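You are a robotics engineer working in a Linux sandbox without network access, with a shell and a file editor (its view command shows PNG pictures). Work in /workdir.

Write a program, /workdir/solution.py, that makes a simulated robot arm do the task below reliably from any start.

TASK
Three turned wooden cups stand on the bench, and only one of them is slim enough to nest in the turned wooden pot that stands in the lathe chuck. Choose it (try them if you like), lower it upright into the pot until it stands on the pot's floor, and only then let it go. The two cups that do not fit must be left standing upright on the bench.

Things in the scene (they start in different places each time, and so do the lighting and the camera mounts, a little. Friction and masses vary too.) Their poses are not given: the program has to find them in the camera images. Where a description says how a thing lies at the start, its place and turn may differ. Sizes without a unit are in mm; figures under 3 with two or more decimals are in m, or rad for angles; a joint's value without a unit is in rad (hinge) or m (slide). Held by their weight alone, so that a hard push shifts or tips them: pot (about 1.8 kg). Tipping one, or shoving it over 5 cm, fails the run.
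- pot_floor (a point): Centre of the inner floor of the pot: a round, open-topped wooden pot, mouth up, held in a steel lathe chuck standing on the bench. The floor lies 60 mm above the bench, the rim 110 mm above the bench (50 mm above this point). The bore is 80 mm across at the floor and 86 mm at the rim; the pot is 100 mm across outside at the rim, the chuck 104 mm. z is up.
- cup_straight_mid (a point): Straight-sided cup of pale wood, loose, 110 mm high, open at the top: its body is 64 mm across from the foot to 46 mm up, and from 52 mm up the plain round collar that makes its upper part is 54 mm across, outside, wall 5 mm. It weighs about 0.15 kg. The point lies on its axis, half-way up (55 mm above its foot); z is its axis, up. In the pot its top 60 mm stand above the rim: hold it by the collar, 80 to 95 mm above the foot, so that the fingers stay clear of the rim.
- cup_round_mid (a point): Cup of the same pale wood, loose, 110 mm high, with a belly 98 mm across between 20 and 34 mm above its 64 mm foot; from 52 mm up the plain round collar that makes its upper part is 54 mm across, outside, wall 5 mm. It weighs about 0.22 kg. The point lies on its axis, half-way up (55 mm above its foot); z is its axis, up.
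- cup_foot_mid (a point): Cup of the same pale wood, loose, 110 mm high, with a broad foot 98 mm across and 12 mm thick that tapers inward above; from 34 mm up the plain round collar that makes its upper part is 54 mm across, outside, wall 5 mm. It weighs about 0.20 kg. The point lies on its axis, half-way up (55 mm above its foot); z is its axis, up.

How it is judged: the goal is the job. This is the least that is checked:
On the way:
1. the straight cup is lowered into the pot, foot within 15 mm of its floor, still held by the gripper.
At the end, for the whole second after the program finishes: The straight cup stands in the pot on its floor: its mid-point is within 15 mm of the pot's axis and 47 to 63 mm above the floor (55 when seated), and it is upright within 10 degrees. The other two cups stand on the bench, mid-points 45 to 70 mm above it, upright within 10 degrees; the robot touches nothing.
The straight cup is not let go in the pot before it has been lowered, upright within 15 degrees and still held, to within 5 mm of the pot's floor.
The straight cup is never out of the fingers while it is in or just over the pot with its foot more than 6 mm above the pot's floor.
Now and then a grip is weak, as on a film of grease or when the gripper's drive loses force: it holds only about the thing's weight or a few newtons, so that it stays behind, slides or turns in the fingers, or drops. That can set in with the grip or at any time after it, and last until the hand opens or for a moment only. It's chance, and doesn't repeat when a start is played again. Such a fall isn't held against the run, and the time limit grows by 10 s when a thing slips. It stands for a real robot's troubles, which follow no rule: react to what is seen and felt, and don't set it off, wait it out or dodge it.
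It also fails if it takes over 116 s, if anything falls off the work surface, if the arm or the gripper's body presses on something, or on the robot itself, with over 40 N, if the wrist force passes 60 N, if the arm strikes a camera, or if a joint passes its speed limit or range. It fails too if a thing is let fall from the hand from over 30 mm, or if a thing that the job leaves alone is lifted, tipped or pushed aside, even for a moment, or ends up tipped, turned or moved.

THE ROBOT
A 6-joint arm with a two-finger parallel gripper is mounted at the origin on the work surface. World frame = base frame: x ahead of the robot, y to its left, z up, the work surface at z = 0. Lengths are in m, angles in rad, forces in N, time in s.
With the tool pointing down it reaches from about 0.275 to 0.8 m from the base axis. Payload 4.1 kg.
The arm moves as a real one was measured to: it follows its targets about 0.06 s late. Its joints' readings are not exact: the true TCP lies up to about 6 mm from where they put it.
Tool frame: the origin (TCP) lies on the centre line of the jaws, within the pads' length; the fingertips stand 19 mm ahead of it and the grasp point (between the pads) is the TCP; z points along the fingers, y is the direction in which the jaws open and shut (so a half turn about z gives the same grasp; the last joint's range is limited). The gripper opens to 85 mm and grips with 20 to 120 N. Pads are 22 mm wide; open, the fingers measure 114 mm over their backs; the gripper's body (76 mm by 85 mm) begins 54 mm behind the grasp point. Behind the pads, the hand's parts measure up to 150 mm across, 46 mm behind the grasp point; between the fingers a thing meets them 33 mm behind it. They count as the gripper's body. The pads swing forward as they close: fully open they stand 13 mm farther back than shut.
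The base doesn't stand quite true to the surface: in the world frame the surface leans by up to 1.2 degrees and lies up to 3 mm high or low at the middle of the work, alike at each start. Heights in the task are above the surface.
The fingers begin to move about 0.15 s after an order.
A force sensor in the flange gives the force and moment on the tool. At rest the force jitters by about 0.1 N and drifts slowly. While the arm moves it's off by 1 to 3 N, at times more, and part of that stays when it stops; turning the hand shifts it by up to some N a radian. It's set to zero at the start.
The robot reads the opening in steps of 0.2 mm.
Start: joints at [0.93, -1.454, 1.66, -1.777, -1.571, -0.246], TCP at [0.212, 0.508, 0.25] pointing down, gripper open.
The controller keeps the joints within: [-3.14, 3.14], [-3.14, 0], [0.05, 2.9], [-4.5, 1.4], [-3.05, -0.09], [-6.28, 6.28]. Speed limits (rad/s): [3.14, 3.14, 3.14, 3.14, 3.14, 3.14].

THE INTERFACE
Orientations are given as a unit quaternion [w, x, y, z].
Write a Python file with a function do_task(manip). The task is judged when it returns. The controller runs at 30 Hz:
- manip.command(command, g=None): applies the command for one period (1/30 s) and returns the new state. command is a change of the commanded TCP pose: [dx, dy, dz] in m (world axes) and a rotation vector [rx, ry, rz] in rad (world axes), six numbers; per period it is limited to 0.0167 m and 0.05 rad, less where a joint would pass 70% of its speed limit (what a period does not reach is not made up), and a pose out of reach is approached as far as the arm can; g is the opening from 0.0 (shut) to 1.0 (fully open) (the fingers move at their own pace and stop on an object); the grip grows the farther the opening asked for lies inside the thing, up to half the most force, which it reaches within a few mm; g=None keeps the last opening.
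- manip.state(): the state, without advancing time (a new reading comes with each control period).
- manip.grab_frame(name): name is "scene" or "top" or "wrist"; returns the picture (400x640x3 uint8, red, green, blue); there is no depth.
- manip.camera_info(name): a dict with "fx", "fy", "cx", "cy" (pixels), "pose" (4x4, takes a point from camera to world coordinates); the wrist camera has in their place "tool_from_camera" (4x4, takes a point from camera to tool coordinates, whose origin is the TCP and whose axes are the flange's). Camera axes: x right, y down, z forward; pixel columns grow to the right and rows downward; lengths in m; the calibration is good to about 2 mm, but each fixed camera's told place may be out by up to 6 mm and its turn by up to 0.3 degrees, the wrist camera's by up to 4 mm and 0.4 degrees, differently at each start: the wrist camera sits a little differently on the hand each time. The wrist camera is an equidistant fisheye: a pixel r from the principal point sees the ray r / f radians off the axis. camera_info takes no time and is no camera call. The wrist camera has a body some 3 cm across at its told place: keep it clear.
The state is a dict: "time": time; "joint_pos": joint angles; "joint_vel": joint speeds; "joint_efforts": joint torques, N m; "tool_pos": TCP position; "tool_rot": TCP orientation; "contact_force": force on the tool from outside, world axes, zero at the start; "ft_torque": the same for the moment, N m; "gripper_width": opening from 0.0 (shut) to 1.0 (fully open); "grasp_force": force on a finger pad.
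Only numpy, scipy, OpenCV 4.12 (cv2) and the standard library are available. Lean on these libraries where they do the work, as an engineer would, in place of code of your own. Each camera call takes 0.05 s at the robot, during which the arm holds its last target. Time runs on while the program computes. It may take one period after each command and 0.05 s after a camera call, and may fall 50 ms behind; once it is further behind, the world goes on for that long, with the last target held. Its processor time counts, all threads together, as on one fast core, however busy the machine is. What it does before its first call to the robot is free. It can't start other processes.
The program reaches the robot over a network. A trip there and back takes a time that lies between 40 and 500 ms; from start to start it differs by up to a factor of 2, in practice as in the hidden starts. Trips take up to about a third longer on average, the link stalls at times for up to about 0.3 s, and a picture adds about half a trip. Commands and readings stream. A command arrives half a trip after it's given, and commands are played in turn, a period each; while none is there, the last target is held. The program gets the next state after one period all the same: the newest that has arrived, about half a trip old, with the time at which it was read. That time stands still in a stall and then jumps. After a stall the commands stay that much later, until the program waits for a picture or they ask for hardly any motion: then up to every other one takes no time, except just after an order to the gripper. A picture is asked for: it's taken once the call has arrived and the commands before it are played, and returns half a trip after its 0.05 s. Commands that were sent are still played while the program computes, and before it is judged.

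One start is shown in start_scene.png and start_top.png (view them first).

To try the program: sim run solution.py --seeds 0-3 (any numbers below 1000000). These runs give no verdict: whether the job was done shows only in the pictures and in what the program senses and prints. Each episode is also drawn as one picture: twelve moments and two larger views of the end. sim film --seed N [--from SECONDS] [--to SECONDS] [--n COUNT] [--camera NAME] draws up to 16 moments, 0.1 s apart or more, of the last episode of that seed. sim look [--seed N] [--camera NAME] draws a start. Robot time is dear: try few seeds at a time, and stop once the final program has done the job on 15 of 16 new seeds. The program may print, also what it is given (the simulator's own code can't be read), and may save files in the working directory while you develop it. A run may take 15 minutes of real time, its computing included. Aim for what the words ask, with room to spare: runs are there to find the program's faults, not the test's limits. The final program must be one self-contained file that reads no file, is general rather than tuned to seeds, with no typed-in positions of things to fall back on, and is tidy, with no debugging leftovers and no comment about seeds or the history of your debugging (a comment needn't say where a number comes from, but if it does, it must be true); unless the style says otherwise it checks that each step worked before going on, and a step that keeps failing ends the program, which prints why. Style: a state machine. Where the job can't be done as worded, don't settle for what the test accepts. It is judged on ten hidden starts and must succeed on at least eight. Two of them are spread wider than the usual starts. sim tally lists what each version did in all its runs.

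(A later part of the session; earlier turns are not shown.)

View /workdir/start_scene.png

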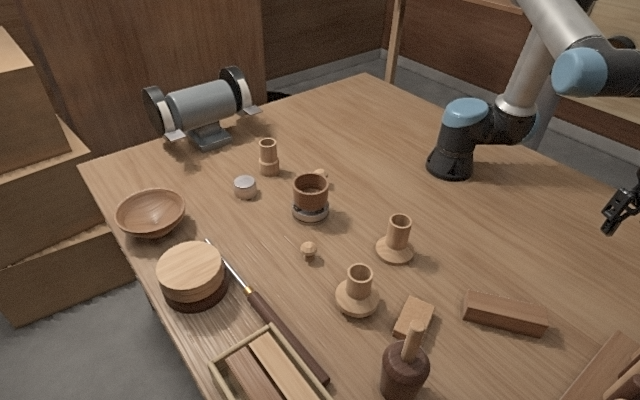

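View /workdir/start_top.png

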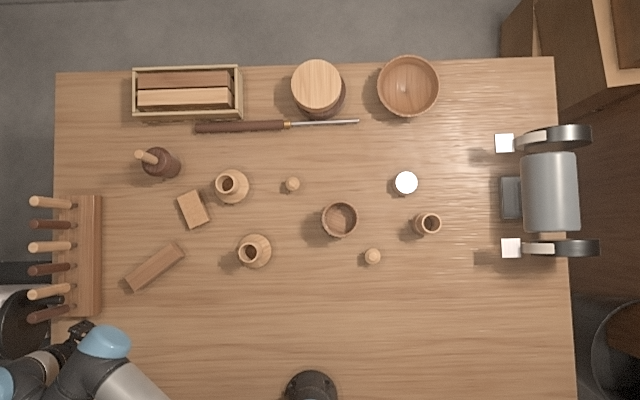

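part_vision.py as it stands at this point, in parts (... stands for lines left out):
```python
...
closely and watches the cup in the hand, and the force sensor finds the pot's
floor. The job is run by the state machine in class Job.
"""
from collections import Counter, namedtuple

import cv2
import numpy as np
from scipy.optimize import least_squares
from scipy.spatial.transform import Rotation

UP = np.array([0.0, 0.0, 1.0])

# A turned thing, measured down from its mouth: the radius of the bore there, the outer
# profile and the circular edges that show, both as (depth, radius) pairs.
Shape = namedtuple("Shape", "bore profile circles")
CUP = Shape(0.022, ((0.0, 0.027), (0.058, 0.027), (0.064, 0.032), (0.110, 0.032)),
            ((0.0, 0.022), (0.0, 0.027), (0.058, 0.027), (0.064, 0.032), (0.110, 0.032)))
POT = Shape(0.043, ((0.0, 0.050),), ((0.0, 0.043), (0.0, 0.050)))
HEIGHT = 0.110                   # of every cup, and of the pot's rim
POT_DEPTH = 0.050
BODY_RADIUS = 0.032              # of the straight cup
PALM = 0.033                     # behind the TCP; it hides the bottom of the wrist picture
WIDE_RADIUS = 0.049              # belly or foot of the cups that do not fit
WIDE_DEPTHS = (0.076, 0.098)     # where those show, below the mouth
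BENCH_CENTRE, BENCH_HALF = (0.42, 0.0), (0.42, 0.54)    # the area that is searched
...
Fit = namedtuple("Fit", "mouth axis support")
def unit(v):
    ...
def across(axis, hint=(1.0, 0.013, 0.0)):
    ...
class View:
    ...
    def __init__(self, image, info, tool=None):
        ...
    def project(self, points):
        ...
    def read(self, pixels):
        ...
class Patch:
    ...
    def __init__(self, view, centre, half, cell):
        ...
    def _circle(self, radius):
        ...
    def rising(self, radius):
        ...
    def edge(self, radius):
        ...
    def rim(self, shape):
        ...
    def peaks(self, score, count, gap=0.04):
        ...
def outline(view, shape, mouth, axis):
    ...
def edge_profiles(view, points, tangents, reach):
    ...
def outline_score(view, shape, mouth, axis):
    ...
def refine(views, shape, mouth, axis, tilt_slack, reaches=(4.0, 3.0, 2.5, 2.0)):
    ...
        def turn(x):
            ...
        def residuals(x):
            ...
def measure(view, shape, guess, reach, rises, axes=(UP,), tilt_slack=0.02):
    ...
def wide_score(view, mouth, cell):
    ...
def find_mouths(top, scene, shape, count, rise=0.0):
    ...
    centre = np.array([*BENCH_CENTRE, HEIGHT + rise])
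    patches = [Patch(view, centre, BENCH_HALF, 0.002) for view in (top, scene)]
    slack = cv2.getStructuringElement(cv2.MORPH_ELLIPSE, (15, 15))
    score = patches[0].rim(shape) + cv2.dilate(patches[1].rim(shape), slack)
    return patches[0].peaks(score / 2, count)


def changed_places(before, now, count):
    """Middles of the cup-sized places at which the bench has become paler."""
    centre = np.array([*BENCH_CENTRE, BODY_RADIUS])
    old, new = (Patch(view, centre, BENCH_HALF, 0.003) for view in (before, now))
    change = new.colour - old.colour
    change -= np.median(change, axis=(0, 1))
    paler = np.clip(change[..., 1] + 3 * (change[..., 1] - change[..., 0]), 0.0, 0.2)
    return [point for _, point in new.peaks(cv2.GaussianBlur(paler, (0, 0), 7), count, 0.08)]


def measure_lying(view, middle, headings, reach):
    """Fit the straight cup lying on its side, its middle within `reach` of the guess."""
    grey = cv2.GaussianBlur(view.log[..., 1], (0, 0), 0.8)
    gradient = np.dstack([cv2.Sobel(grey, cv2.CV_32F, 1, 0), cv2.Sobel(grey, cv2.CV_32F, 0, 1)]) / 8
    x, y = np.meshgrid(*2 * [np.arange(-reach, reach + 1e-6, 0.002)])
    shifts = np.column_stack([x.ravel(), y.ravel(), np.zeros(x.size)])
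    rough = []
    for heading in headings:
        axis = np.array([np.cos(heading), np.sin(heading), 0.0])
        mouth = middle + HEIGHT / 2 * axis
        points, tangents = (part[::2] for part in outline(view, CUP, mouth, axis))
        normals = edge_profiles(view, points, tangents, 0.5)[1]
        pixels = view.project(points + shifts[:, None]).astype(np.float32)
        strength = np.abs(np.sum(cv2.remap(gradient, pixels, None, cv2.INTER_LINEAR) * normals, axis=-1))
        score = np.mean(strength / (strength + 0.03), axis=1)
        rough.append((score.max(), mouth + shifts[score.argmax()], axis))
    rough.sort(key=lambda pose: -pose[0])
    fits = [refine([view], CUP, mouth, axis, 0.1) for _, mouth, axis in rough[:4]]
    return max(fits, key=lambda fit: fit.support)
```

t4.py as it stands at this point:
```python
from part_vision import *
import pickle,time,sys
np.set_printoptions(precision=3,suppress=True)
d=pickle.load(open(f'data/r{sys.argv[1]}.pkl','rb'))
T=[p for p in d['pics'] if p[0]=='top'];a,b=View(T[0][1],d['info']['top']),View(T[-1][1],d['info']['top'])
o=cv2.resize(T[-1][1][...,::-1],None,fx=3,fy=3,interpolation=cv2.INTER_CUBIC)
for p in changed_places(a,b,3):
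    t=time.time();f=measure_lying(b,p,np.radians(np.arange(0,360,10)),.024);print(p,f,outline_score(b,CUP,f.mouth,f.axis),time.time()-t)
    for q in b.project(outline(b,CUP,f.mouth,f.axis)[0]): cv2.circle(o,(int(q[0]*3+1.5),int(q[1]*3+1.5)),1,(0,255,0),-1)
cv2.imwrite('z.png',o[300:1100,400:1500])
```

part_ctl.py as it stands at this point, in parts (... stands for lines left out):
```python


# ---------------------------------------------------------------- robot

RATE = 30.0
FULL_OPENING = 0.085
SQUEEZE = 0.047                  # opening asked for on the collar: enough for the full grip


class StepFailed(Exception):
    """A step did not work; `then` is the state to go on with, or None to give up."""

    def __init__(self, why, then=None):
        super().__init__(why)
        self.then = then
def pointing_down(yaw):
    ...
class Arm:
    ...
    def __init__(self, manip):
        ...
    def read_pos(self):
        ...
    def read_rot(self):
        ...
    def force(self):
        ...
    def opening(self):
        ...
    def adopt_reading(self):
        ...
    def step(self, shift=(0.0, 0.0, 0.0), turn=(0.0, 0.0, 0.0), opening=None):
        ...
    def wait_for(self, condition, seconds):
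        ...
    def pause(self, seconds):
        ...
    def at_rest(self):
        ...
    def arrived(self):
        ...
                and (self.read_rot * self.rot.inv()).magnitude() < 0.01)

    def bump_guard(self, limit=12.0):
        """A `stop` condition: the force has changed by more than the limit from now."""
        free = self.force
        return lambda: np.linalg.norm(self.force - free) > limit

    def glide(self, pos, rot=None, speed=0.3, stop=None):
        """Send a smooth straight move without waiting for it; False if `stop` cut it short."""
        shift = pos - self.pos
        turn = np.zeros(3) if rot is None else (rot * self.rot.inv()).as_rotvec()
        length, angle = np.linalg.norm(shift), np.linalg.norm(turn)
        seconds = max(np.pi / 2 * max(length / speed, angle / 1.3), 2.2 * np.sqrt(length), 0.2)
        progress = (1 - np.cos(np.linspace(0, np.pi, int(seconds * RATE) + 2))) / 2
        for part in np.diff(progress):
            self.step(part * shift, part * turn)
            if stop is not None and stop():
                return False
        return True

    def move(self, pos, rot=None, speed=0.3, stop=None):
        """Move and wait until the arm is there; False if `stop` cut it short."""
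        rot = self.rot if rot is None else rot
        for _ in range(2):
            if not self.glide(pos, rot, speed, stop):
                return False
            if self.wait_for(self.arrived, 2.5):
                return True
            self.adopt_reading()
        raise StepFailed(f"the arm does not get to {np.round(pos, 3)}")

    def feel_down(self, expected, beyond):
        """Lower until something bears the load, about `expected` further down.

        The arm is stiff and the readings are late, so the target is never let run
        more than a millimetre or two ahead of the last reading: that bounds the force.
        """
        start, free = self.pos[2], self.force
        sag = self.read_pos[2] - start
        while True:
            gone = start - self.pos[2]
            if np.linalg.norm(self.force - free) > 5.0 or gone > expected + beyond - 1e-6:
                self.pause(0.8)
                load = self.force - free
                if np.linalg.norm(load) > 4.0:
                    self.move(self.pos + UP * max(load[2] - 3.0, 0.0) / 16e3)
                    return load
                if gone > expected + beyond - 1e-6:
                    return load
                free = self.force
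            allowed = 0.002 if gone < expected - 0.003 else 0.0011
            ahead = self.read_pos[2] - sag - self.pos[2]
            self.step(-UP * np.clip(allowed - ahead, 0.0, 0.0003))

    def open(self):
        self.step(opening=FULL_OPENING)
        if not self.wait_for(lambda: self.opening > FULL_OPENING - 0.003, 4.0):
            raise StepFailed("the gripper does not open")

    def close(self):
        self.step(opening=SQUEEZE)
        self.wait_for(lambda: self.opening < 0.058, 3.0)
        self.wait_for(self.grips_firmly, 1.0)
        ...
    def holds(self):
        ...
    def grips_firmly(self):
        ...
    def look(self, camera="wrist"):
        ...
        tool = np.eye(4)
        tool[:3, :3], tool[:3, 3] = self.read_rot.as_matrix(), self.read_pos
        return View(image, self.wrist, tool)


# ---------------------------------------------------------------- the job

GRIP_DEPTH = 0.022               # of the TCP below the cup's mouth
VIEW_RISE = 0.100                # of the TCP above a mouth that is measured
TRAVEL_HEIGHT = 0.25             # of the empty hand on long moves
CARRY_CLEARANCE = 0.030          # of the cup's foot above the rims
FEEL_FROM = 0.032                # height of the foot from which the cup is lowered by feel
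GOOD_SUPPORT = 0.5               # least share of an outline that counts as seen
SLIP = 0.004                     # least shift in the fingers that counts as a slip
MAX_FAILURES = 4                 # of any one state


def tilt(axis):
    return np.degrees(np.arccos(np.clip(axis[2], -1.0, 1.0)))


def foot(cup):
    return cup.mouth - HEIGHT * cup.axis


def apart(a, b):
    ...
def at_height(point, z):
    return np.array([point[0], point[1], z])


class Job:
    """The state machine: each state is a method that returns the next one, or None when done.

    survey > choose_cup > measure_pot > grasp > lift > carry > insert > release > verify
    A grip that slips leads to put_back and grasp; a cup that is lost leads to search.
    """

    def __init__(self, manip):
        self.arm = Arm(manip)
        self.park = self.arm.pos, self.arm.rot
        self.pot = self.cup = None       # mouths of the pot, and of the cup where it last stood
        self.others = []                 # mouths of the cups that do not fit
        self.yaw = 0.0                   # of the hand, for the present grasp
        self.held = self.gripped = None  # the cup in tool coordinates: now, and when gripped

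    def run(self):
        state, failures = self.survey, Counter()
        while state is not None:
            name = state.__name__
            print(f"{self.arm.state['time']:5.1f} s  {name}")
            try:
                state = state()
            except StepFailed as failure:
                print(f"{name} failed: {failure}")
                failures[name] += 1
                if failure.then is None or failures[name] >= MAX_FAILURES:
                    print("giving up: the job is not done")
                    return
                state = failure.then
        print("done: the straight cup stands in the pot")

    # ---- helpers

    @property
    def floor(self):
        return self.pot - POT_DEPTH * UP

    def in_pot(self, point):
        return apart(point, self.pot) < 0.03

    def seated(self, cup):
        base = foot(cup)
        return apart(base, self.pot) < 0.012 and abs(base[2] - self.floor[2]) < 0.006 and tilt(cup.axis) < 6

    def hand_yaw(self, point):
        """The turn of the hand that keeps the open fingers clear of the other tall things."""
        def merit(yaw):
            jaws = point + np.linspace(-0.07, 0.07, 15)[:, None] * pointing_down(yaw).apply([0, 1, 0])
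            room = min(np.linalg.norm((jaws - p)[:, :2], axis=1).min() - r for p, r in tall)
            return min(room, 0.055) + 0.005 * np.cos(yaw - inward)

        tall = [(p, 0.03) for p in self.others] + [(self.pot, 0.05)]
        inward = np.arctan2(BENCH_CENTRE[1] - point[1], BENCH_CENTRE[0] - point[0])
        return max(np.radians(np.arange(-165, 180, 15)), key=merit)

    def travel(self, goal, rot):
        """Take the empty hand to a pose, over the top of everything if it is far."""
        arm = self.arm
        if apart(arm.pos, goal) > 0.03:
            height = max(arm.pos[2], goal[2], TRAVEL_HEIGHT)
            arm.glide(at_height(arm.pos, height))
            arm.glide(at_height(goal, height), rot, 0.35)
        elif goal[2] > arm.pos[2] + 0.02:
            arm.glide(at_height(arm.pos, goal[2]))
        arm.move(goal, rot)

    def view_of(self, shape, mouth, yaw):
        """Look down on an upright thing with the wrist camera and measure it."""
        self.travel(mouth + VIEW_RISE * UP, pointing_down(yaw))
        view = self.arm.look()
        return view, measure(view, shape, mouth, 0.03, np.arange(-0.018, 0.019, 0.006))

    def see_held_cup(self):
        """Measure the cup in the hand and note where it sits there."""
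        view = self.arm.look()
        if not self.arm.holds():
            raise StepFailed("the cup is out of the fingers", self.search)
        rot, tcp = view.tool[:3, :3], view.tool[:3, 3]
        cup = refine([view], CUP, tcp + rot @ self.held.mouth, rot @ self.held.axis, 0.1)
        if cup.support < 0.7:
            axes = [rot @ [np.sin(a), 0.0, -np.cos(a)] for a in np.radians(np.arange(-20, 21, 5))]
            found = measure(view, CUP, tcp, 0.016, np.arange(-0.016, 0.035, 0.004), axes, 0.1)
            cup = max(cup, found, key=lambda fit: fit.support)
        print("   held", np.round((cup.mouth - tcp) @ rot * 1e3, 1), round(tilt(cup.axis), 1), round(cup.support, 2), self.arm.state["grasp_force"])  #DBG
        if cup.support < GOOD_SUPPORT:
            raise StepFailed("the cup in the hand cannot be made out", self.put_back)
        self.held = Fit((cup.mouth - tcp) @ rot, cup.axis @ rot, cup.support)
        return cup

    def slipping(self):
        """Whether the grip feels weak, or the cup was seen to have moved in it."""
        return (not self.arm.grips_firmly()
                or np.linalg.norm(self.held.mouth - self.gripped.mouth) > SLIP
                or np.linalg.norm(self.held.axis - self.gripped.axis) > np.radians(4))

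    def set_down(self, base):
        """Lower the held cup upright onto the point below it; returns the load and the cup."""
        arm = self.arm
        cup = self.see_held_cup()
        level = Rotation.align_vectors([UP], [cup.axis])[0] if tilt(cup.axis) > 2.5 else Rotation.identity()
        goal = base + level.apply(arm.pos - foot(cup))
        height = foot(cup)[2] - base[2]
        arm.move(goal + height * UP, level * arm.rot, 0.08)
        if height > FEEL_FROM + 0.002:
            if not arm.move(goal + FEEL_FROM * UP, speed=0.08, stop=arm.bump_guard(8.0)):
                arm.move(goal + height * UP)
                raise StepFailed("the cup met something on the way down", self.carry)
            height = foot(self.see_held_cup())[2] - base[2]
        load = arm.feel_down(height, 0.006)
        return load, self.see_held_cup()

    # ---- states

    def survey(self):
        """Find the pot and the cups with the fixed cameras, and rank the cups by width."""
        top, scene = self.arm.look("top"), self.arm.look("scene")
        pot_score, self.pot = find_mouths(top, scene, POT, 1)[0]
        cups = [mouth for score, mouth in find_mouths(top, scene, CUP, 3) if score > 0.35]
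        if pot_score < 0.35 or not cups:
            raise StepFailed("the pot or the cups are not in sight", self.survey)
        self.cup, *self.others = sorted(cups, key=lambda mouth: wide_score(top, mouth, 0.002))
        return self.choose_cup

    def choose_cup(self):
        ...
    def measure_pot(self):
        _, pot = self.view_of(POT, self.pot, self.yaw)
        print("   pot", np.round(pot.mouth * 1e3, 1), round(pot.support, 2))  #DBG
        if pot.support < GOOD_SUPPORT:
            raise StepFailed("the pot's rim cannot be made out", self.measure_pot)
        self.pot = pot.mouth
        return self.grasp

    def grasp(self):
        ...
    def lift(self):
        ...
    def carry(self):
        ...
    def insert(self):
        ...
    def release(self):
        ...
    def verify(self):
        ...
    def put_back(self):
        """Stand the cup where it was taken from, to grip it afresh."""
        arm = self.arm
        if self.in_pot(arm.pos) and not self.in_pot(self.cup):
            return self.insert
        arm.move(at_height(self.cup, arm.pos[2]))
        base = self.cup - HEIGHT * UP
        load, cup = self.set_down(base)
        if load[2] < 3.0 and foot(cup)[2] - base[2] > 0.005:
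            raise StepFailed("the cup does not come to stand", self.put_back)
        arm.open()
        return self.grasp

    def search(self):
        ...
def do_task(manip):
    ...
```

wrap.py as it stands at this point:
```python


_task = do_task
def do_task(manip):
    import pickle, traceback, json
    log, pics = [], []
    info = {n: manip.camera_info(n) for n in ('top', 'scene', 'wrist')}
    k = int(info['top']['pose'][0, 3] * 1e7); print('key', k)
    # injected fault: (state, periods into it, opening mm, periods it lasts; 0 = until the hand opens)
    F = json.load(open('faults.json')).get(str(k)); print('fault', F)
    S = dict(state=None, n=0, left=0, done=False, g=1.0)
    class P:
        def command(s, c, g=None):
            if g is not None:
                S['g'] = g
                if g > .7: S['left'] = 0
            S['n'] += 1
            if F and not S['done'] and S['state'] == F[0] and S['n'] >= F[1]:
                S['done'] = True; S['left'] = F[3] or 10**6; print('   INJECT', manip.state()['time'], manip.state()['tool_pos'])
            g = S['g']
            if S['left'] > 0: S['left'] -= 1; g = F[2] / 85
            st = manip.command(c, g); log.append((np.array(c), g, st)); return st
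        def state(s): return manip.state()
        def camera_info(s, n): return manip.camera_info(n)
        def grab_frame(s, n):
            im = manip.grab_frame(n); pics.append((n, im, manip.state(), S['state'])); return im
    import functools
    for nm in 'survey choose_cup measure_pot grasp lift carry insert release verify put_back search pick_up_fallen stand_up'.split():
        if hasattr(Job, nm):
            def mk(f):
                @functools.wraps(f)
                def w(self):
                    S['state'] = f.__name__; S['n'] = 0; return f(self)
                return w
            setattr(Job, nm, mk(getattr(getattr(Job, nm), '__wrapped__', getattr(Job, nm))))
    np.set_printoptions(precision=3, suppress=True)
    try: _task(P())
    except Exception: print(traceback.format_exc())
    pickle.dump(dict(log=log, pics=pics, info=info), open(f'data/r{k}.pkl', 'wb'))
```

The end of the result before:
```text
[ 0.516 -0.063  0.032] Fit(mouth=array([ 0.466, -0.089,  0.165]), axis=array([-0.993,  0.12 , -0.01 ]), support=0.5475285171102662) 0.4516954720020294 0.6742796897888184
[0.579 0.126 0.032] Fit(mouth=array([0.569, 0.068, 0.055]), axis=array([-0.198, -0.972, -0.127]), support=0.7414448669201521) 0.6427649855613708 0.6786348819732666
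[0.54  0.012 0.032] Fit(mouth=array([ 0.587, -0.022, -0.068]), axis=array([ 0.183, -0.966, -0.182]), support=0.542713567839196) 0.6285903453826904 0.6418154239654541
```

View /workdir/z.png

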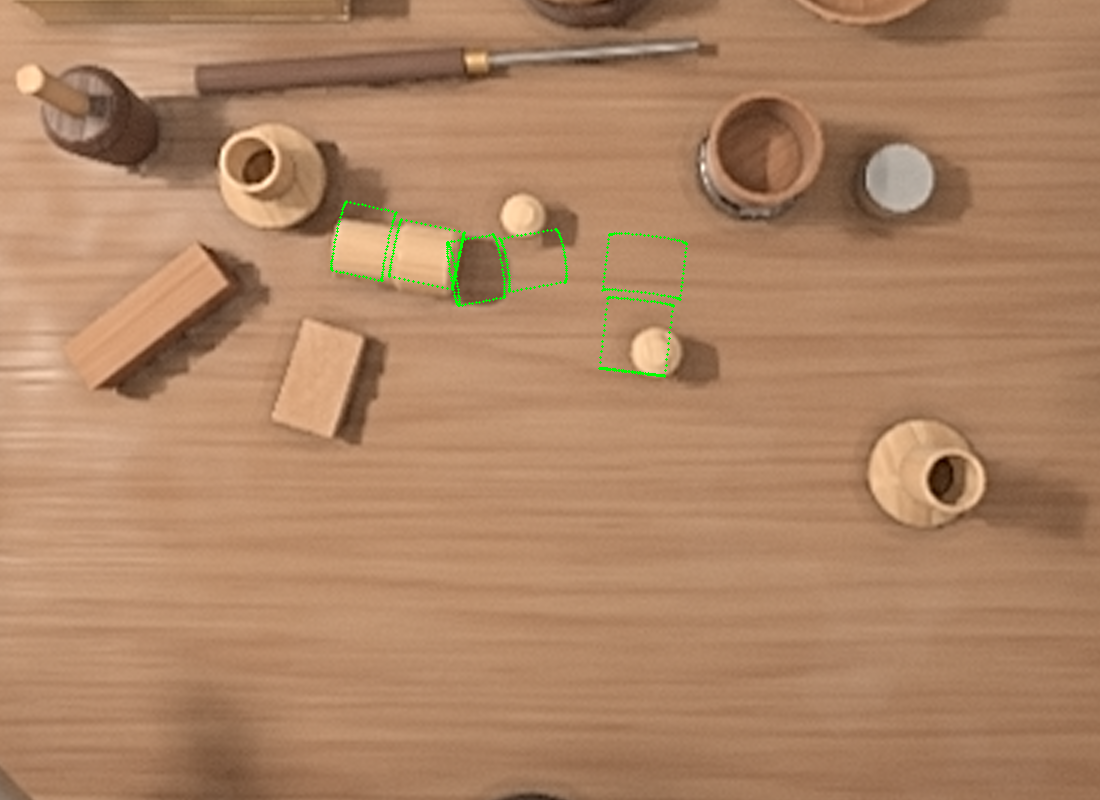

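```bash
cd /workdir; python3 - <<'E'
s=open('part_vision.py').read()
a=s.index('def changed_places');b=s.index('def measure_lying')
s=s[:a]+'''def new_pale_places(before, now, count):
    """Middles of the cup-sized places that have changed and now show pale, yellowish wood."""
    centre = np.array([*BENCH_CENTRE, BODY_RADIUS])
    old, new = (Patch(view, centre, BENCH_HALF, 0.003) for view in (before, now))

    def pale(patch):
        yellow = cv2.GaussianBlur(patch.colour @ np.float32([-1, 2, -1]), (0, 0), 1.0)
        return np.clip((yellow - np.median(yellow)) / 0.06, 0.0, 1.0)

    fresh = cv2.GaussianBlur(np.maximum(pale(new) - pale(old), 0.0), (0, 0), 8)
    score = cv2.GaussianBlur(pale(new), (0, 0), 8) * np.minimum(fresh / 0.3, 1.0)
    return new.peaks(score, count, 0.08)


'''+s[b:]
open('part_vision.py','w').write(s)
E
cat > t4.py <<'E'
from part_vision import *
import pickle,time,sys,glob
np.set_printoptions(precision=3,suppress=True)
d=pickle.load(open(f'data/r{sys.argv[1]}.pkl','rb'))
T=[p for p in d['pics'] if p[0]=='top'];a,b=View(T[0][1],d['info']['top']),View(T[-1][1],d['info']['top'])
print(new_pale_places(a,b,3))
O=[]
for fn in sorted(glob.glob('data/q*.pkl')):
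    d=pickle.load(open(fn,'rb'));p=Patch(View(*d['top']),np.array([*BENCH_CENTRE,.03]),BENCH_HALF,.003)
    y=cv2.GaussianBlur(p.colour@np.float32([-1,2,-1]),(0,0),1.);O.append(np.clip((y-np.median(y))/.06,0,1)[::-1,::-1]*255)
cv2.imwrite('z.png',np.vstack([np.hstack(O[i:i+4]) for i in range(0,16,4)]).astype(np.uint8))
E
python3 t4.py 4521598
```

View /workdir/z.png

```text
[(0.6124753952026367, array([0.576, 0.123, 0.032])), (0.18593725562095642, array([0.6  , 0.198, 0.032])), (0.05835339054465294, array([0.666, 0.24 , 0.032]))]
```

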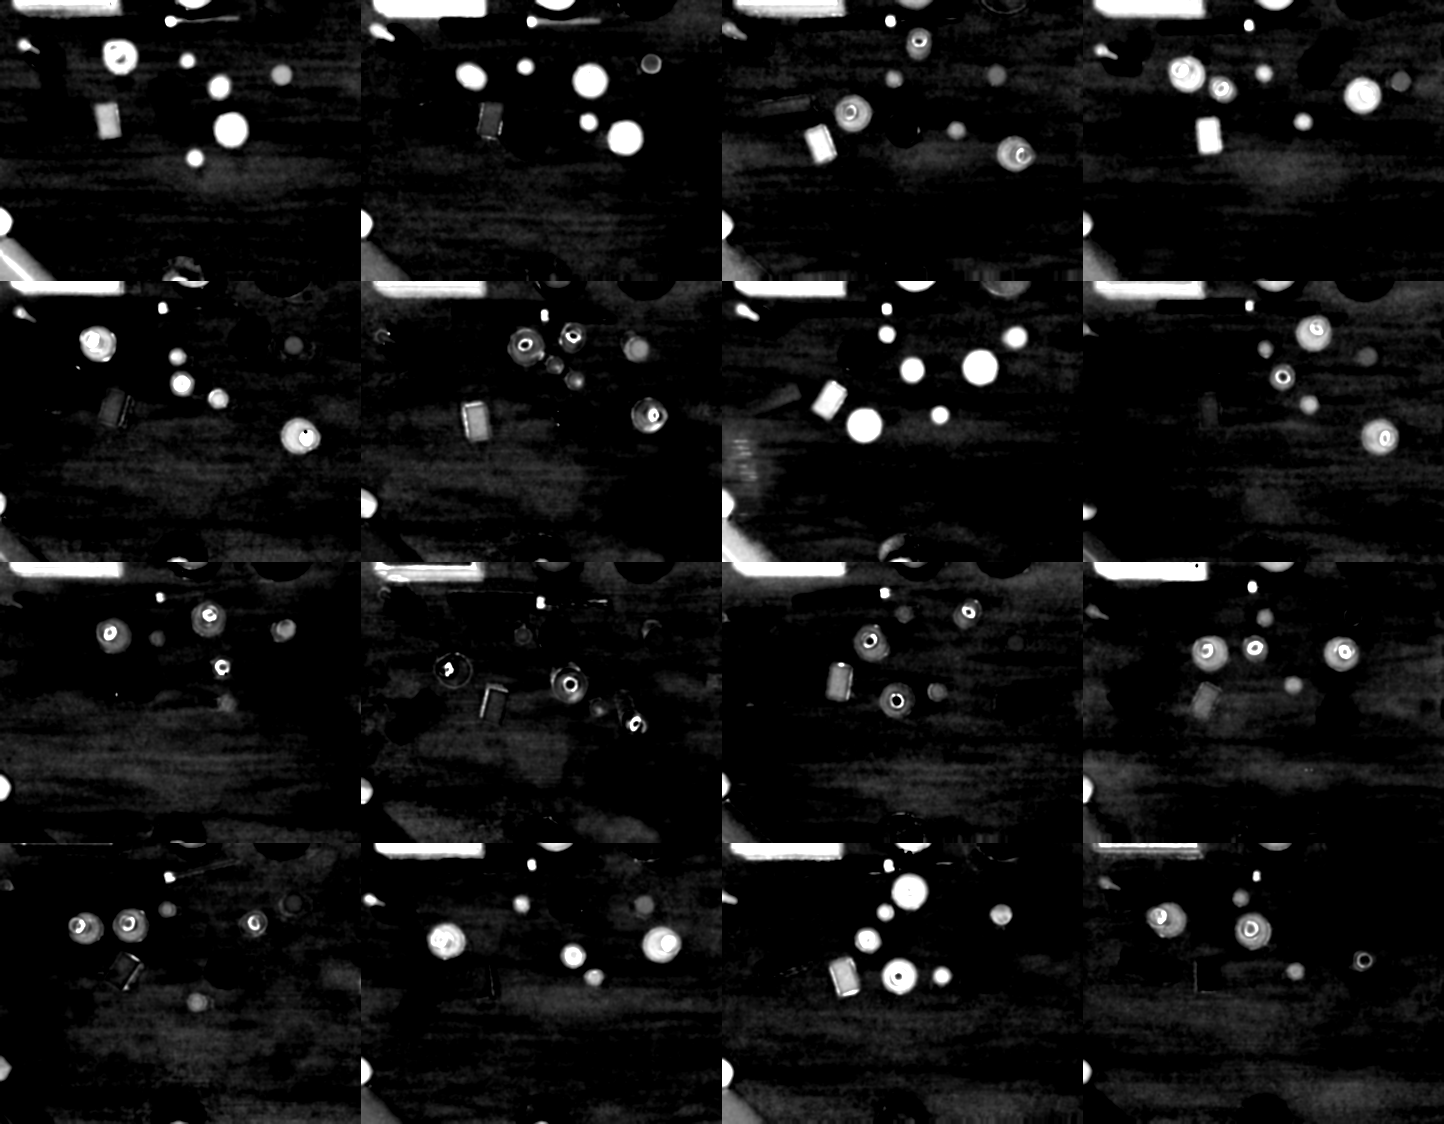

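```bash
cd /workdir; python3 - <<'E'
s=open('part_vision.py').read()
a=s.index('def new_pale_places');b=s.index('def measure_lying')
s=s[:a]+'''def new_pale_places(before, now, count):
    """(score, middle) of the cup-sized places that have changed and are paler than the bench."""
    centre = np.array([*BENCH_CENTRE, BODY_RADIUS])
    old, new = (Patch(view, centre, BENCH_HALF, 0.003) for view in (before, now))
    paleness = cv2.GaussianBlur(new.colour @ np.float32([-2, 5, -2]), (0, 0), 1.0)
    bench = median_filter(paleness[::4, ::4], 17)
    pale = np.clip((paleness - cv2.resize(bench, paleness.shape[::-1])) / 0.15, 0.0, 1.0)
    change = cv2.GaussianBlur(new.colour - old.colour, (0, 0), 1.0)
    change = np.linalg.norm(change - np.median(change, axis=(0, 1)), axis=-1)
    changed = np.clip(change / 0.05 - 0.5, 0.0, 1.0)
    return new.peaks(cv2.GaussianBlur(pale * changed, (0, 0), 8), count, 0.08)


'''+s[b:]
s=s.replace("from scipy.optimize","from scipy.ndimage import median_filter\nfrom scipy.optimize")
open('part_vision.py','w').write(s)
s=open('t4.py').read()
s=s.replace("y=cv2.GaussianBlur(p.colour@np.float32([-1,2,-1]),(0,0),1.);O.append(np.clip((y-np.median(y))/.06,0,1)","y=cv2.GaussianBlur(p.colour@np.float32([-2,5,-2]),(0,0),1.);O.append(np.clip((y-cv2.resize(median_filter(y[::4,::4],17),y.shape[::-1]))/.15,0,1)")
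open('t4.py','w').write(s)
E
python3 t4.py 4521598
```

View /workdir/z.png

```text
[(0.709262490272522, array([0.579, 0.126, 0.032])), (0.19427871704101562, array([0.582, 0.204, 0.032])), (0.09560628980398178, array([ 0.501, -0.09 ,  0.032]))]
```

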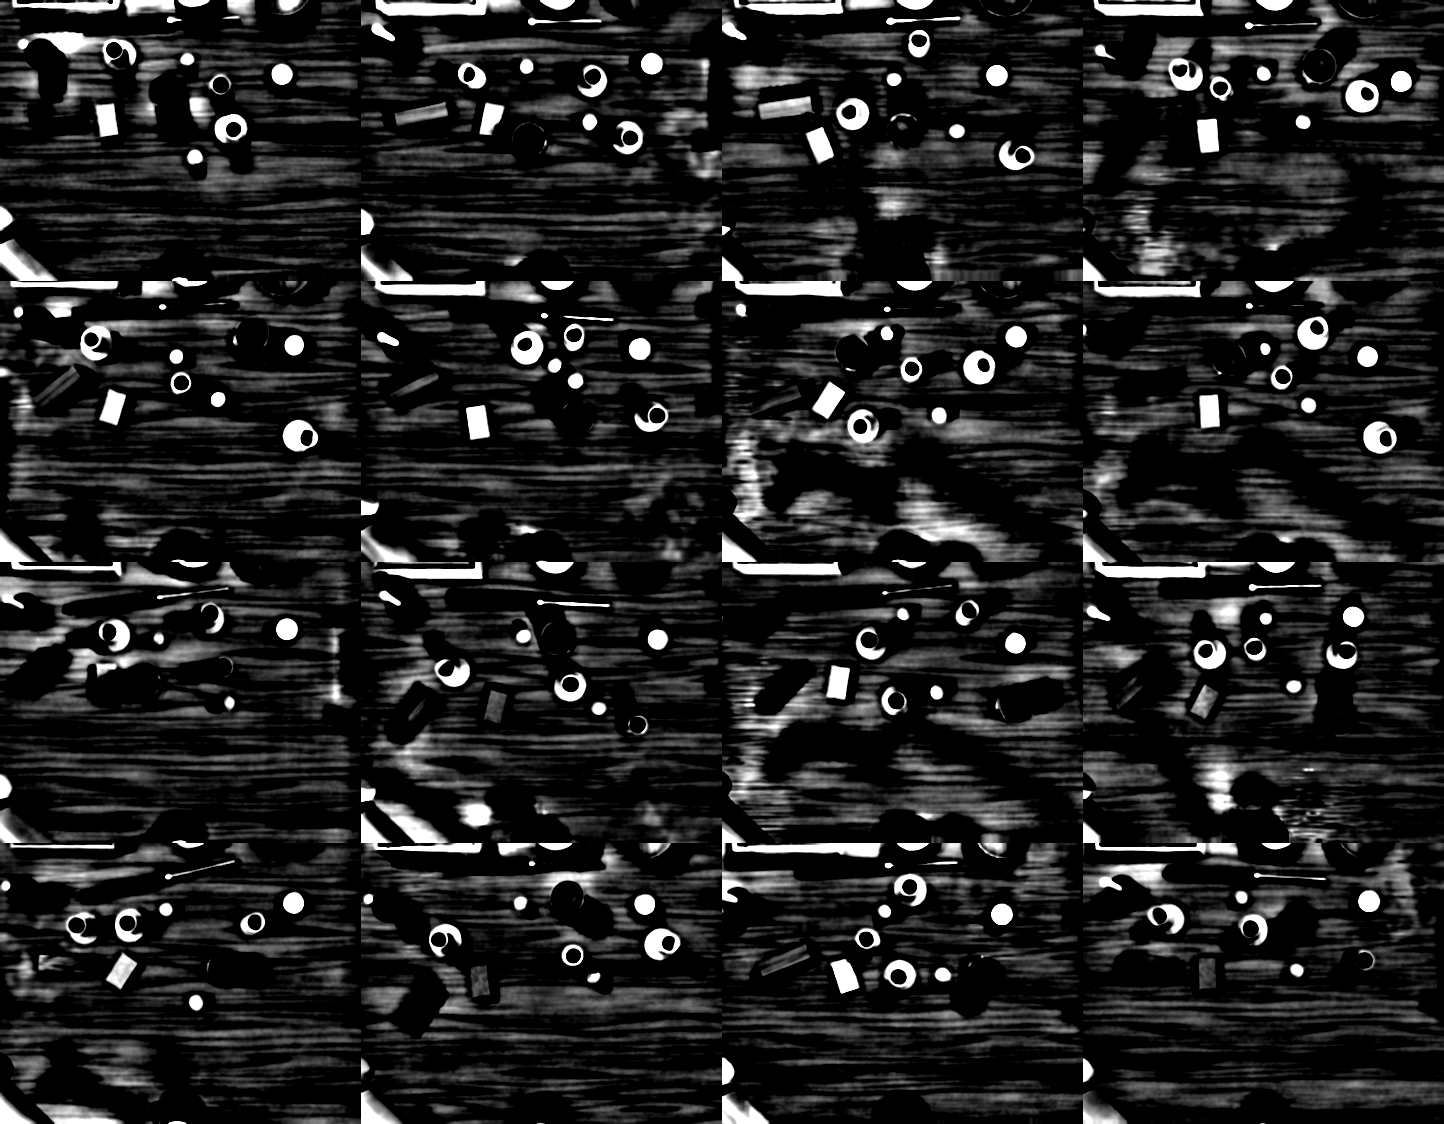

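```bash
cd /workdir; python3 - <<'E'
s=open('part_ctl.py').read()
def rep(a,b,new):
    global s
    i=s.index(a); j=s.index(b,i); s=s[:i]+new+s[j:]
rep('    def glide(self','    def move(self','''    def glide(self, pos, rot=None, speed=0.3, stop=None):
        """Send a smooth move, which arcs about the base, without waiting for it to be played.

        Returns False if `stop` cut it short.
        """
        start, goal = (np.array([np.hypot(p[0], p[1]), np.arctan2(p[1], p[0]), p[2]])
                       for p in (self.pos, pos))
        swing = goal[1] - start[1]
        turn = np.zeros(3) if rot is None else (rot * self.rot.inv()).as_rotvec()
        if np.hypot(turn[0], turn[1]) < 0.01 and abs(self.state["joint_pos"][5] + swing - turn[2]) > 5.8:
            turn[2] -= 2 * np.pi * np.sign(turn[2])     # the long way round: the last joint would run out
        length = np.linalg.norm((goal - start) * (1.0, max(start[0], goal[0]), 1.0))
        angle = max(np.linalg.norm(turn), abs(swing - turn[2]))
        seconds = max(np.pi / 2 * max(length / speed, angle / 1.5), 2.2 * np.sqrt(length), 0.2)
        progress = (1 - np.cos(np.linspace(0, np.pi, int(seconds * RATE) + 2))) / 2
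        for done, part in zip(progress[1:], np.diff(progress)):
            radius, bearing, z = start + done * (goal - start)
            self.step(np.array([radius * np.cos(bearing), radius * np.sin(bearing), z]) - self.pos, part * turn)
            if stop is not None and stop():
                return False
        return True

''')
rep('    def feel_down','    def open','''    def feel_down(self, expected, beyond):
        """Lower the held cup until something bears it, about `expected` further down.

        The arm is stiff and the readings are late, so the target is never let run more
        than a millimetre or two ahead of the last reading: that bounds the force.
        Returns whether a load was felt.
        """
        level = self.pos[2] - max(expected, 0.0)
        free, sag = self.force, self.read_pos[2] - self.pos[2]
        deadline = self.state["time"] + 30.0
        while self.holds():
            at_end = self.pos[2] <= level - beyond or self.state["time"] > deadline
            if at_end or np.linalg.norm(self.force - free) > 5.0:
                self.pause(0.7)
                load = self.force - free
                if np.linalg.norm(load) > 4.0:
                    self.move(self.pos + UP * max(load[2] - 3.0, 0.0) / STIFFNESS)
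                    return True
                if at_end:
                    break
                free = self.force
            allowed = 0.002 if self.pos[2] > level + 0.003 else 0.0011
            ahead = self.read_pos[2] - sag - self.pos[2]
            self.step(-UP * np.clip(allowed - ahead, 0.0, 0.0003))
        return False

''')
s=s.replace("""enough for the full grip
""","""enough for the full grip
STIFFNESS = 16e3                 # N/m, roughly, of the arm pressing down
""")
rep('GRIP_DEPTH = ','def tilt','''GRIP_DEPTH = 0.022               # of the TCP below the cup's mouth
VIEW_RISE = 0.100                # of the TCP above a mouth that is measured
TRAVEL_HEIGHT = 0.25             # of the empty hand on long moves
CARRY_CLEARANCE = 0.030          # of the cup's foot above the rims
FEEL_FROM = 0.044                # foot height below which the fingers could land on a dropped cup
CLEAR_SPOT = np.array([0.04, -0.36, 0.0])   # beside the base: room to turn the hand on its side
GOOD_SUPPORT = 0.55              # least share of an outline that counts as seen
SLIP = 0.004                     # least shift in the fingers that counts as a slip
MAX_FAILURES = 5                 # of any one state
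LAST_REGRIP = 88.0               # s: any later, there is no time to lower the cup once more


''')
rep('    survey > choose_cup','    def run','''    survey > choose_cup > measure_pot > approach > grip > lift > carry > insert > release > verify
    a grip that slips:   put_back > approach
    a cup that is lost:  look_below or search > approach
    a cup on its side:   search > pick_up_fallen > stand_up > approach
    """

    def __init__(self, manip):
        self.arm = Arm(manip)
        self.park = self.arm.pos, self.arm.rot
        self.first_top = None            # the bench as it was at the start
        self.pot = self.cup = None       # mouths of the pot, and of the cup where it last stood
        self.others = []                 # mouths of the cups that do not fit
        self.fallen = []                 # places where the cup may lie on its side
        self.yaw = 0.0                   # of the hand, for the present grasp
        self.held = self.gripped = None  # the cup in tool coordinates: now, and when gripped

''')
rep('    def seated','    def hand_yaw','''    def seated(self, cup):
        base = foot(cup)
        return apart(base, self.pot) < 0.012 and -0.012 < base[2] - self.floor[2] < 0.006 and tilt(cup.axis) < 6

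''')
rep('    def see_held_cup','    def slipping','''    def check_held(self):
        """Fail if the fingers have closed on nothing."""
        arm = self.arm
        if arm.state["grasp_force"] < 0.1:
            arm.wait_for(lambda: not arm.holds() or arm.state["grasp_force"] > 0.1, 0.7)
        if not arm.holds():
            raise StepFailed("the cup is out of the fingers", self.look_below)

    def see_held_cup(self):
        """Measure the upright cup in the hand and note where it sits there."""
        view = self.arm.look()
        self.check_held()
        rot, tcp = view.tool[:3, :3], view.tool[:3, 3]
        cup = refine([view], CUP, tcp + rot @ self.held.mouth, rot @ self.held.axis, 0.1)
        if cup.support < 0.7:
            axes = Rotation.from_rotvec(np.arange(-20, 21, 5)[:, None] * rot[:, 1], degrees=True).apply(UP)
            found = measure(view, CUP, tcp, 0.016, np.arange(-0.016, 0.035, 0.004), axes, 0.1)
            cup = max(cup, found, key=lambda fit: fit.support)
        print("   held", np.round((cup.mouth - tcp) @ rot * 1e3, 1), round(tilt(cup.axis), 1), round(cup.support, 2), self.arm.state["grasp_force"])  #DBG
        if cup.support < GOOD_SUPPORT:
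            raise StepFailed("the cup in the hand cannot be made out", self.put_back)
        self.held = Fit((cup.mouth - tcp) @ rot, cup.axis @ rot, cup.support)
        return cup

    def held_foot(self):
        """Where the foot of the held cup is, going by how it last sat in the hand."""
        return self.arm.pos + self.arm.rot.apply(foot(self.held))

''')
rep('    def set_down','    # ---- states','''    def room_around(self, tcp, rot):
        """Least gap between the open hand, low over the bench, and the pot and the other cups."""
        signs = np.array([[1, 1, 0], [1, -1, 0], [-1, 1, 0], [-1, -1, 0], [1, 0, 0], [-1, 0, 0]])
        fingers = tcp + rot.apply(signs * (0.011, 0.057, 0.0))
        body = tcp + rot.apply(np.vstack([signs * (0.038, 0.043, 0.0), signs * (0.018, 0.075, 0.0)]))
        gaps = [apart(point, self.pot) - 0.052 for point in (*fingers, *body)]
        for other in self.others:
            gaps += [apart(point, other) - WIDE_RADIUS for point in fingers]
            gaps += [apart(point, other) - 0.027 for point in body]
        return min(gaps)

''')
s=s.replace('''        pot_score, self.pot =''','''        self.first_top = top
        pot_score, self.pot =''')
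rep('''        return self.grasp

    def grasp''','def do_task','''        return self.approach

    def approach(self):
        """Measure the standing cup and bring the open fingers down around its collar."""
        arm = self.arm
        _, cup = self.view_of(CUP, self.cup, self.yaw)
        print("   cup", np.round(cup.mouth * 1e3, 1), round(cup.support, 2))  #DBG
        if cup.support < GOOD_SUPPORT:
            raise StepFailed("the cup does not stand here", self.search)
        self.cup = cup.mouth
        arm.glide(at_height(cup.mouth, arm.pos[2]))
        if not arm.move(cup.mouth - GRIP_DEPTH * UP, speed=0.12, stop=arm.bump_guard(8.0)):
            raise StepFailed("the fingers met something", self.approach)
        return self.grip

    def grip(self):
        arm = self.arm
        arm.close()
        if arm.grips_firmly():
            self.held = Fit(np.array([0.0, 0.0, -GRIP_DEPTH - 0.002]), -UP, 1.0)
            self.see_held_cup()
            self.gripped = self.held
        if not arm.grips_firmly():
            then = self.grip if arm.holds() else self.approach
            arm.open()
            raise StepFailed("no firm grip on the collar", then)
        return self.lift

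    def lift(self):
        """Raise the cup a little, and see that it comes along."""
        self.arm.move(self.arm.pos + 0.018 * UP)
        self.see_held_cup()
        if self.slipping():
            raise StepFailed("the grip is weak", self.put_back)
        return self.insert if self.in_pot(self.cup) else self.carry

    def carry(self):
        """Raise the cup above the rims and bring it over the pot."""
        arm = self.arm
        height = arm.pos[2] + self.pot[2] + CARRY_CLEARANCE - self.held_foot()[2]
        arm.move(at_height(arm.pos, height), stop=lambda: not arm.grips_firmly())
        if not arm.grips_firmly():
            raise StepFailed("the grip is weak", self.put_back)
        if not arm.move(at_height(self.pot, height), stop=arm.bump_guard()):
            arm.move(arm.pos + 0.03 * UP)
            raise StepFailed("the cup met something on the way", self.put_back)
        return self.insert

    def insert(self):
        """Line the cup up with the pot and lower it until the floor bears it."""
        arm = self.arm
        cup = self.see_held_cup()
        level = Rotation.align_vectors([UP], [cup.axis])[0] if tilt(cup.axis) > 3 else Rotation.identity()
        on_floor = self.floor + level.apply(arm.pos - foot(cup))
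        height = foot(cup)[2] - self.floor[2]
        arm.glide(on_floor + height * UP, level * arm.rot, 0.08)
        if not arm.move(on_floor + min(height, FEEL_FROM) * UP, speed=0.08, stop=arm.bump_guard(8.0)):
            raise StepFailed("the cup met the pot's rim", self.carry)
        self.check_held()
        borne = arm.feel_down(min(height, FEEL_FROM), 0.006)
        cup = self.see_held_cup()
        print("   seat", borne, (foot(cup) - self.floor) * 1e3)  #DBG
        if not borne and not self.slipping():
            raise StepFailed("the pot's floor was not felt", self.insert)
        if not self.seated(cup):
            raise StepFailed("the cup stops short of the pot's floor", self.carry)
        self.cup = cup.mouth
        if self.slipping() and arm.state["time"] < LAST_REGRIP:
            arm.open()
            raise StepFailed("the cup reached the floor in a weak grip", self.approach)
        return self.release

    def release(self):
        self.arm.open()
        return self.verify

    def verify(self):
        """Withdraw, and see that the cup stands on the pot's floor."""
        _, cup = self.view_of(CUP, self.cup, self.yaw)
        print("   end", (foot(cup) - self.floor) * 1e3, cup.support)  #DBG
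        if cup.support < GOOD_SUPPORT or not self.seated(cup):
            raise StepFailed("the cup is not seen standing in the pot", self.search)
        return None

    def put_back(self):
        """Stand the cup down by feel, in the pot or where it came from, to grip it afresh."""
        arm = self.arm
        self.check_held()
        if self.in_pot(arm.pos):
            self.cup = self.floor + HEIGHT * UP
        elif apart(arm.pos, self.cup) > 0.01:
            arm.move(at_height(self.cup, arm.pos[2]))
        height = self.held_foot()[2] - (self.cup[2] - HEIGHT)
        arm.move(arm.pos - max(height - FEEL_FROM, 0.0) * UP, speed=0.15, stop=arm.bump_guard(8.0))
        arm.feel_down(self.held_foot()[2] - (self.cup[2] - HEIGHT), 0.006)
        if arm.holds() and self.held_foot()[2] - (self.cup[2] - HEIGHT) > FEEL_FROM:
            raise StepFailed("something is in the way of standing the cup down")
        arm.open()
        return self.approach

    def look_below(self):
        """A cup that slipped out over the pot, or over its old place, may stand right there."""
        self.arm.open()
        if self.in_pot(self.arm.pos):
            self.cup = self.floor + HEIGHT * UP
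        return self.approach if apart(self.arm.pos, self.cup) < 0.03 else self.search

    def search(self):
        """Get out of the fixed cameras' way and find the cup that was lost."""
        self.travel(*self.park)
        top, scene = self.arm.look("top"), self.arm.look("scene")
        nested = [(score, mouth) for score, mouth in find_mouths(top, scene, CUP, 4, HEIGHT - POT_DEPTH)
                  if self.in_pot(mouth)]
        loose = [(score, mouth) for score, mouth in find_mouths(top, scene, CUP, 4)
                 if all(apart(mouth, p) > 0.05 for p in self.others + [self.pot])]
        print("   search", nested, loose, new_pale_places(self.first_top, top, 3))  #DBG
        score, mouth = max(nested + loose, key=lambda found: found[0], default=(0.0, None))
        if score > 0.45:
            self.cup = mouth
            if not self.in_pot(mouth):
                self.yaw = self.hand_yaw(mouth)
            return self.approach
        self.fallen = [place for score, place in new_pale_places(self.first_top, top, 3) if score > 0.12]
        if not self.fallen:
            raise StepFailed("the cup is nowhere to be seen", self.search)
        return self.pick_up_fallen

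    def pick_up_fallen(self):
        """Take the lying cup by its collar, from above, with its mouth on the camera's side."""
        arm = self.arm
        middle = self.fallen[0]
        self.travel(at_height(middle, HEIGHT + VIEW_RISE), arm.rot)
        cup = measure_lying(arm.look(), middle, np.radians(np.arange(0, 360, 10)), 0.03)
        print("   lying", cup)  #DBG
        if cup.support < GOOD_SUPPORT or abs(cup.axis[2]) > 0.25 or abs(cup.mouth[2] - BODY_RADIUS) > 0.025:
            del self.fallen[0]
            raise StepFailed("no cup lies flat here", self.pick_up_fallen if self.fallen else self.search)
        rot = pointing_down(np.arctan2(cup.axis[1], cup.axis[0]))
        arm.move(at_height(cup.mouth - GRIP_DEPTH * cup.axis, 0.15), rot)
        cup = refine([arm.look()], CUP, cup.mouth, cup.axis, 0.1, (7.0, 5.0, 3.0, 2.5, 2.0))
        print("   lying", cup)  #DBG
        if cup.support < GOOD_SUPPORT:
            raise StepFailed("the lying cup has moved", self.pick_up_fallen)
        rot = pointing_down(np.arctan2(cup.axis[1], cup.axis[0]))
        tcp = cup.mouth - GRIP_DEPTH * cup.axis + 0.003 * UP
        if self.room_around(tcp, rot) < 0.002:
            raise StepFailed("the cup lies too close to the pot or another cup to be picked up")
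        arm.glide(at_height(tcp, arm.pos[2]), rot)
        if not arm.move(tcp, speed=0.08, stop=arm.bump_guard(6.0)):
            raise StepFailed("the fingers met something", self.pick_up_fallen)
        arm.close()
        if not arm.grips_firmly():
            arm.open()
            raise StepFailed("no firm grip on the collar", self.pick_up_fallen)
        self.held = Fit(rot.inv().apply(cup.mouth - tcp), rot.inv().apply(cup.axis), cup.support)
        return self.stand_up

    def stand_up(self):
        """Take the cup to the clear spot, turn the hand on its side, and stand the cup down."""
        arm = self.arm
        inward = -unit(CLEAR_SPOT)
        flat = pointing_down(np.arctan2(inward[1], inward[0]))
        upright = Rotation.align_vectors([UP], [flat.apply(self.held.axis)])[0] * flat
        arm.move(at_height(arm.pos, HEIGHT + CARRY_CLEARANCE + BODY_RADIUS))
        self.check_held()
        arm.glide(at_height(CLEAR_SPOT, arm.pos[2]), flat)
        arm.move(CLEAR_SPOT + (HEIGHT - GRIP_DEPTH + 0.03) * UP, upright)
        self.check_held()
        arm.look()  #DBG
        arm.feel_down(self.held_foot()[2], 0.015)
        self.cup = arm.pos + arm.rot.apply(self.held.mouth)
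        self.yaw = np.arctan2(inward[1], inward[0])
        arm.open()
        arm.glide(arm.pos - 0.05 * inward + 0.01 * UP)
        arm.glide(at_height(arm.pos, HEIGHT + VIEW_RISE))
        arm.glide(self.cup + VIEW_RISE * UP, flat)
        return self.approach


''')
open('part_ctl.py','w').write(s)
w=open('wrap.py').read()
w=w.replace("st = manip.command(c, g);","g, S['sent'] = (None if g == S.get('sent', 1.0) else g), g\n            st = manip.command(c, g);").replace("measure_pot grasp","measure_pot approach grip look_below")
open('wrap.py','w').write(w)
E
cat > faults.json <<'E'
{"4521598":["carry",35,58,12],"4499778":["insert",15,58,12]}
E
cat part_vision.py part_ctl.py wrap.py > dev.py; sim run dev.py --seeds 2,6
```

```text
seed 2: ran (95.74 s, 1.71 s of it while the program computed)
  peaks (forces smoothed over 0.04 s; joint_speed as a share of its limit): {'wrist_N': 11.01, 'joint_speed': 0.47}
  printed:
    key 4521598
    fault ['carry', 35, 58, 12]
      0.0 s  survey
      0.8 s  choose_cup
       cup [526.8  -8.2 109.2] 0.87 0.1505376696586609
       cup [531.   -3.8 109.8] 0.9 0.19428129494190216
      8.2 s  measure_pot
       pot [ 661.4 -202.5  110. ] 0.78
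     11.3 s  approach
       cup [526.8  -3.8 109.7] 0.9
     16.8 s  grip
       held [  0.1  -0.3 -24.4] 0.5 0.77 61.90899448469281
     18.2 s  lift
       held [  0.1  -0.3 -24.3] 0.5 0.8 63.00364203751087
     19.5 s  carry
       INJECT 20.6583 [ 0.527 -0.004  0.226]
     22.5 s  insert
    insert failed: the cup is out of the fingers
     23.1 s  look_below
     23.9 s  approach
       cup [ 633.3 -194.5  183.1] 0.64
     27.6 s  grip
    grip failed: no firm grip on the collar
     30.3 s  approach
       cup [ 625.3 -192.6  186.3] 0.55
    approach failed: the cup does not stand here
     32.0 s  search
       search [] [(0.27698278427124023, array([ 0.636, -0.322,  0.11 ])), (0.26527994871139526, array([0.702, 0.402, 0.11 ]))] [(0.6813843250274658, array([0.468, 0.099, 0.032])), (0.1718132048845291, array([0.444, 0.174, 0.032])), (0.10432026535272598, array([ 0.498, -0.051,  0.032]))]
     38.6 s  pick_up_fallen
       lying Fit(mouth=array([0.436, 0.156, 0.033]), axis=array([-0.393,  0.919, -0.02 ]), support=0.7650602409638554)
       lying Fit(mouth=array([0.437, 0.156, 0.035]), axis=array([-0.389,  0.921,  0.003]), support=0.7072243346007605)
     48.8 s  stand_up
     66.7 s  approach
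       cup [  39.4 -356.2  107.6] 0.84
     70.1 s  grip
       held [  0.2  -0.  -25.1] 0.3 0.77 61.36722184717655
     71.5 s  lift
       held [  0.3  -0.1 -25. ] 0.4 0.78 63.195210099220276
     72.7 s  carry
     78.9 s  insert
       held [ -0.   -0.3 -17. ] 0.9 0.81 63.059208914637566
       held [ -0.   -0.3 -16.7] 2.0 0.71 63.52510716766119
       seat True [ 0.05   1.995 -0.6  ]
     91.8 s  release
     92.5 s  verify
       end [-0.067  1.594 -1.287] 0.8247011952191236
    done: the straight cup stands in the pot
seed 6: ran (41.98 s, 1.21 s of it while the program computed)
  peaks (forces smoothed over 0.04 s; joint_speed as a share of its limit): {'wrist_N': 14.56, 'joint_speed': 0.47}
  printed:
    key 4499778
    fault ['insert', 15, 58, 12]
      0.0 s  survey
      0.7 s  choose_cup
       cup [706.2 -46.5 112.9] 0.8 0.20875319838523865
       cup [706.7 -43.9 114.1] 0.86 0.15831466019153595
      9.1 s  measure_pot
       pot [450.5  -3.9 114.6] 0.84
     12.1 s  approach
       cup [705.2 -44.9 114. ] 0.87
     17.4 s  grip
       held [  0.5   0.  -22.4] 0.3 0.6 62.948288675397635
     18.8 s  lift
       held [  0.6   0.2 -22.6] 0.2 0.68 62.78580766171217
     20.1 s  carry
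     23.2 s  insert
       held [  0.2   0.1 -22.7] 0.3 0.78 62.77671569958329
       INJECT 24.1083 [ 0.451 -0.004  0.232]
    insert failed: the cup is out of the fingers
     25.1 s  look_below
     25.8 s  approach
       cup [450.4  -8.2 175.6] 0.85
     29.6 s  grip
       held [  0.1   0.2 -21.9] 0.4 0.75 61.57088287174702
     31.1 s  lift
       held [  0.1   0.2 -21.9] 0.4 0.77 62.985391058027744
     32.2 s  insert
       held [  0.1   0.3 -22.1] 0.4 0.77 62.986108995974064
       held [  0.    0.2 -21.8] 0.3 0.77 63.24284914880991
       seat True [ 0.403 -0.014  1.402]
     38.1 s  release
     38.8 s  verify
       end [-0.073 -0.288  0.619] 0.8795180722891566
    done: the straight cup stands in the pot
seed 2 drawn, picture: /workdir/pics/film_37_2.png
seed 6 drawn, picture: /workdir/pics/film_37_6.png
2 run
```

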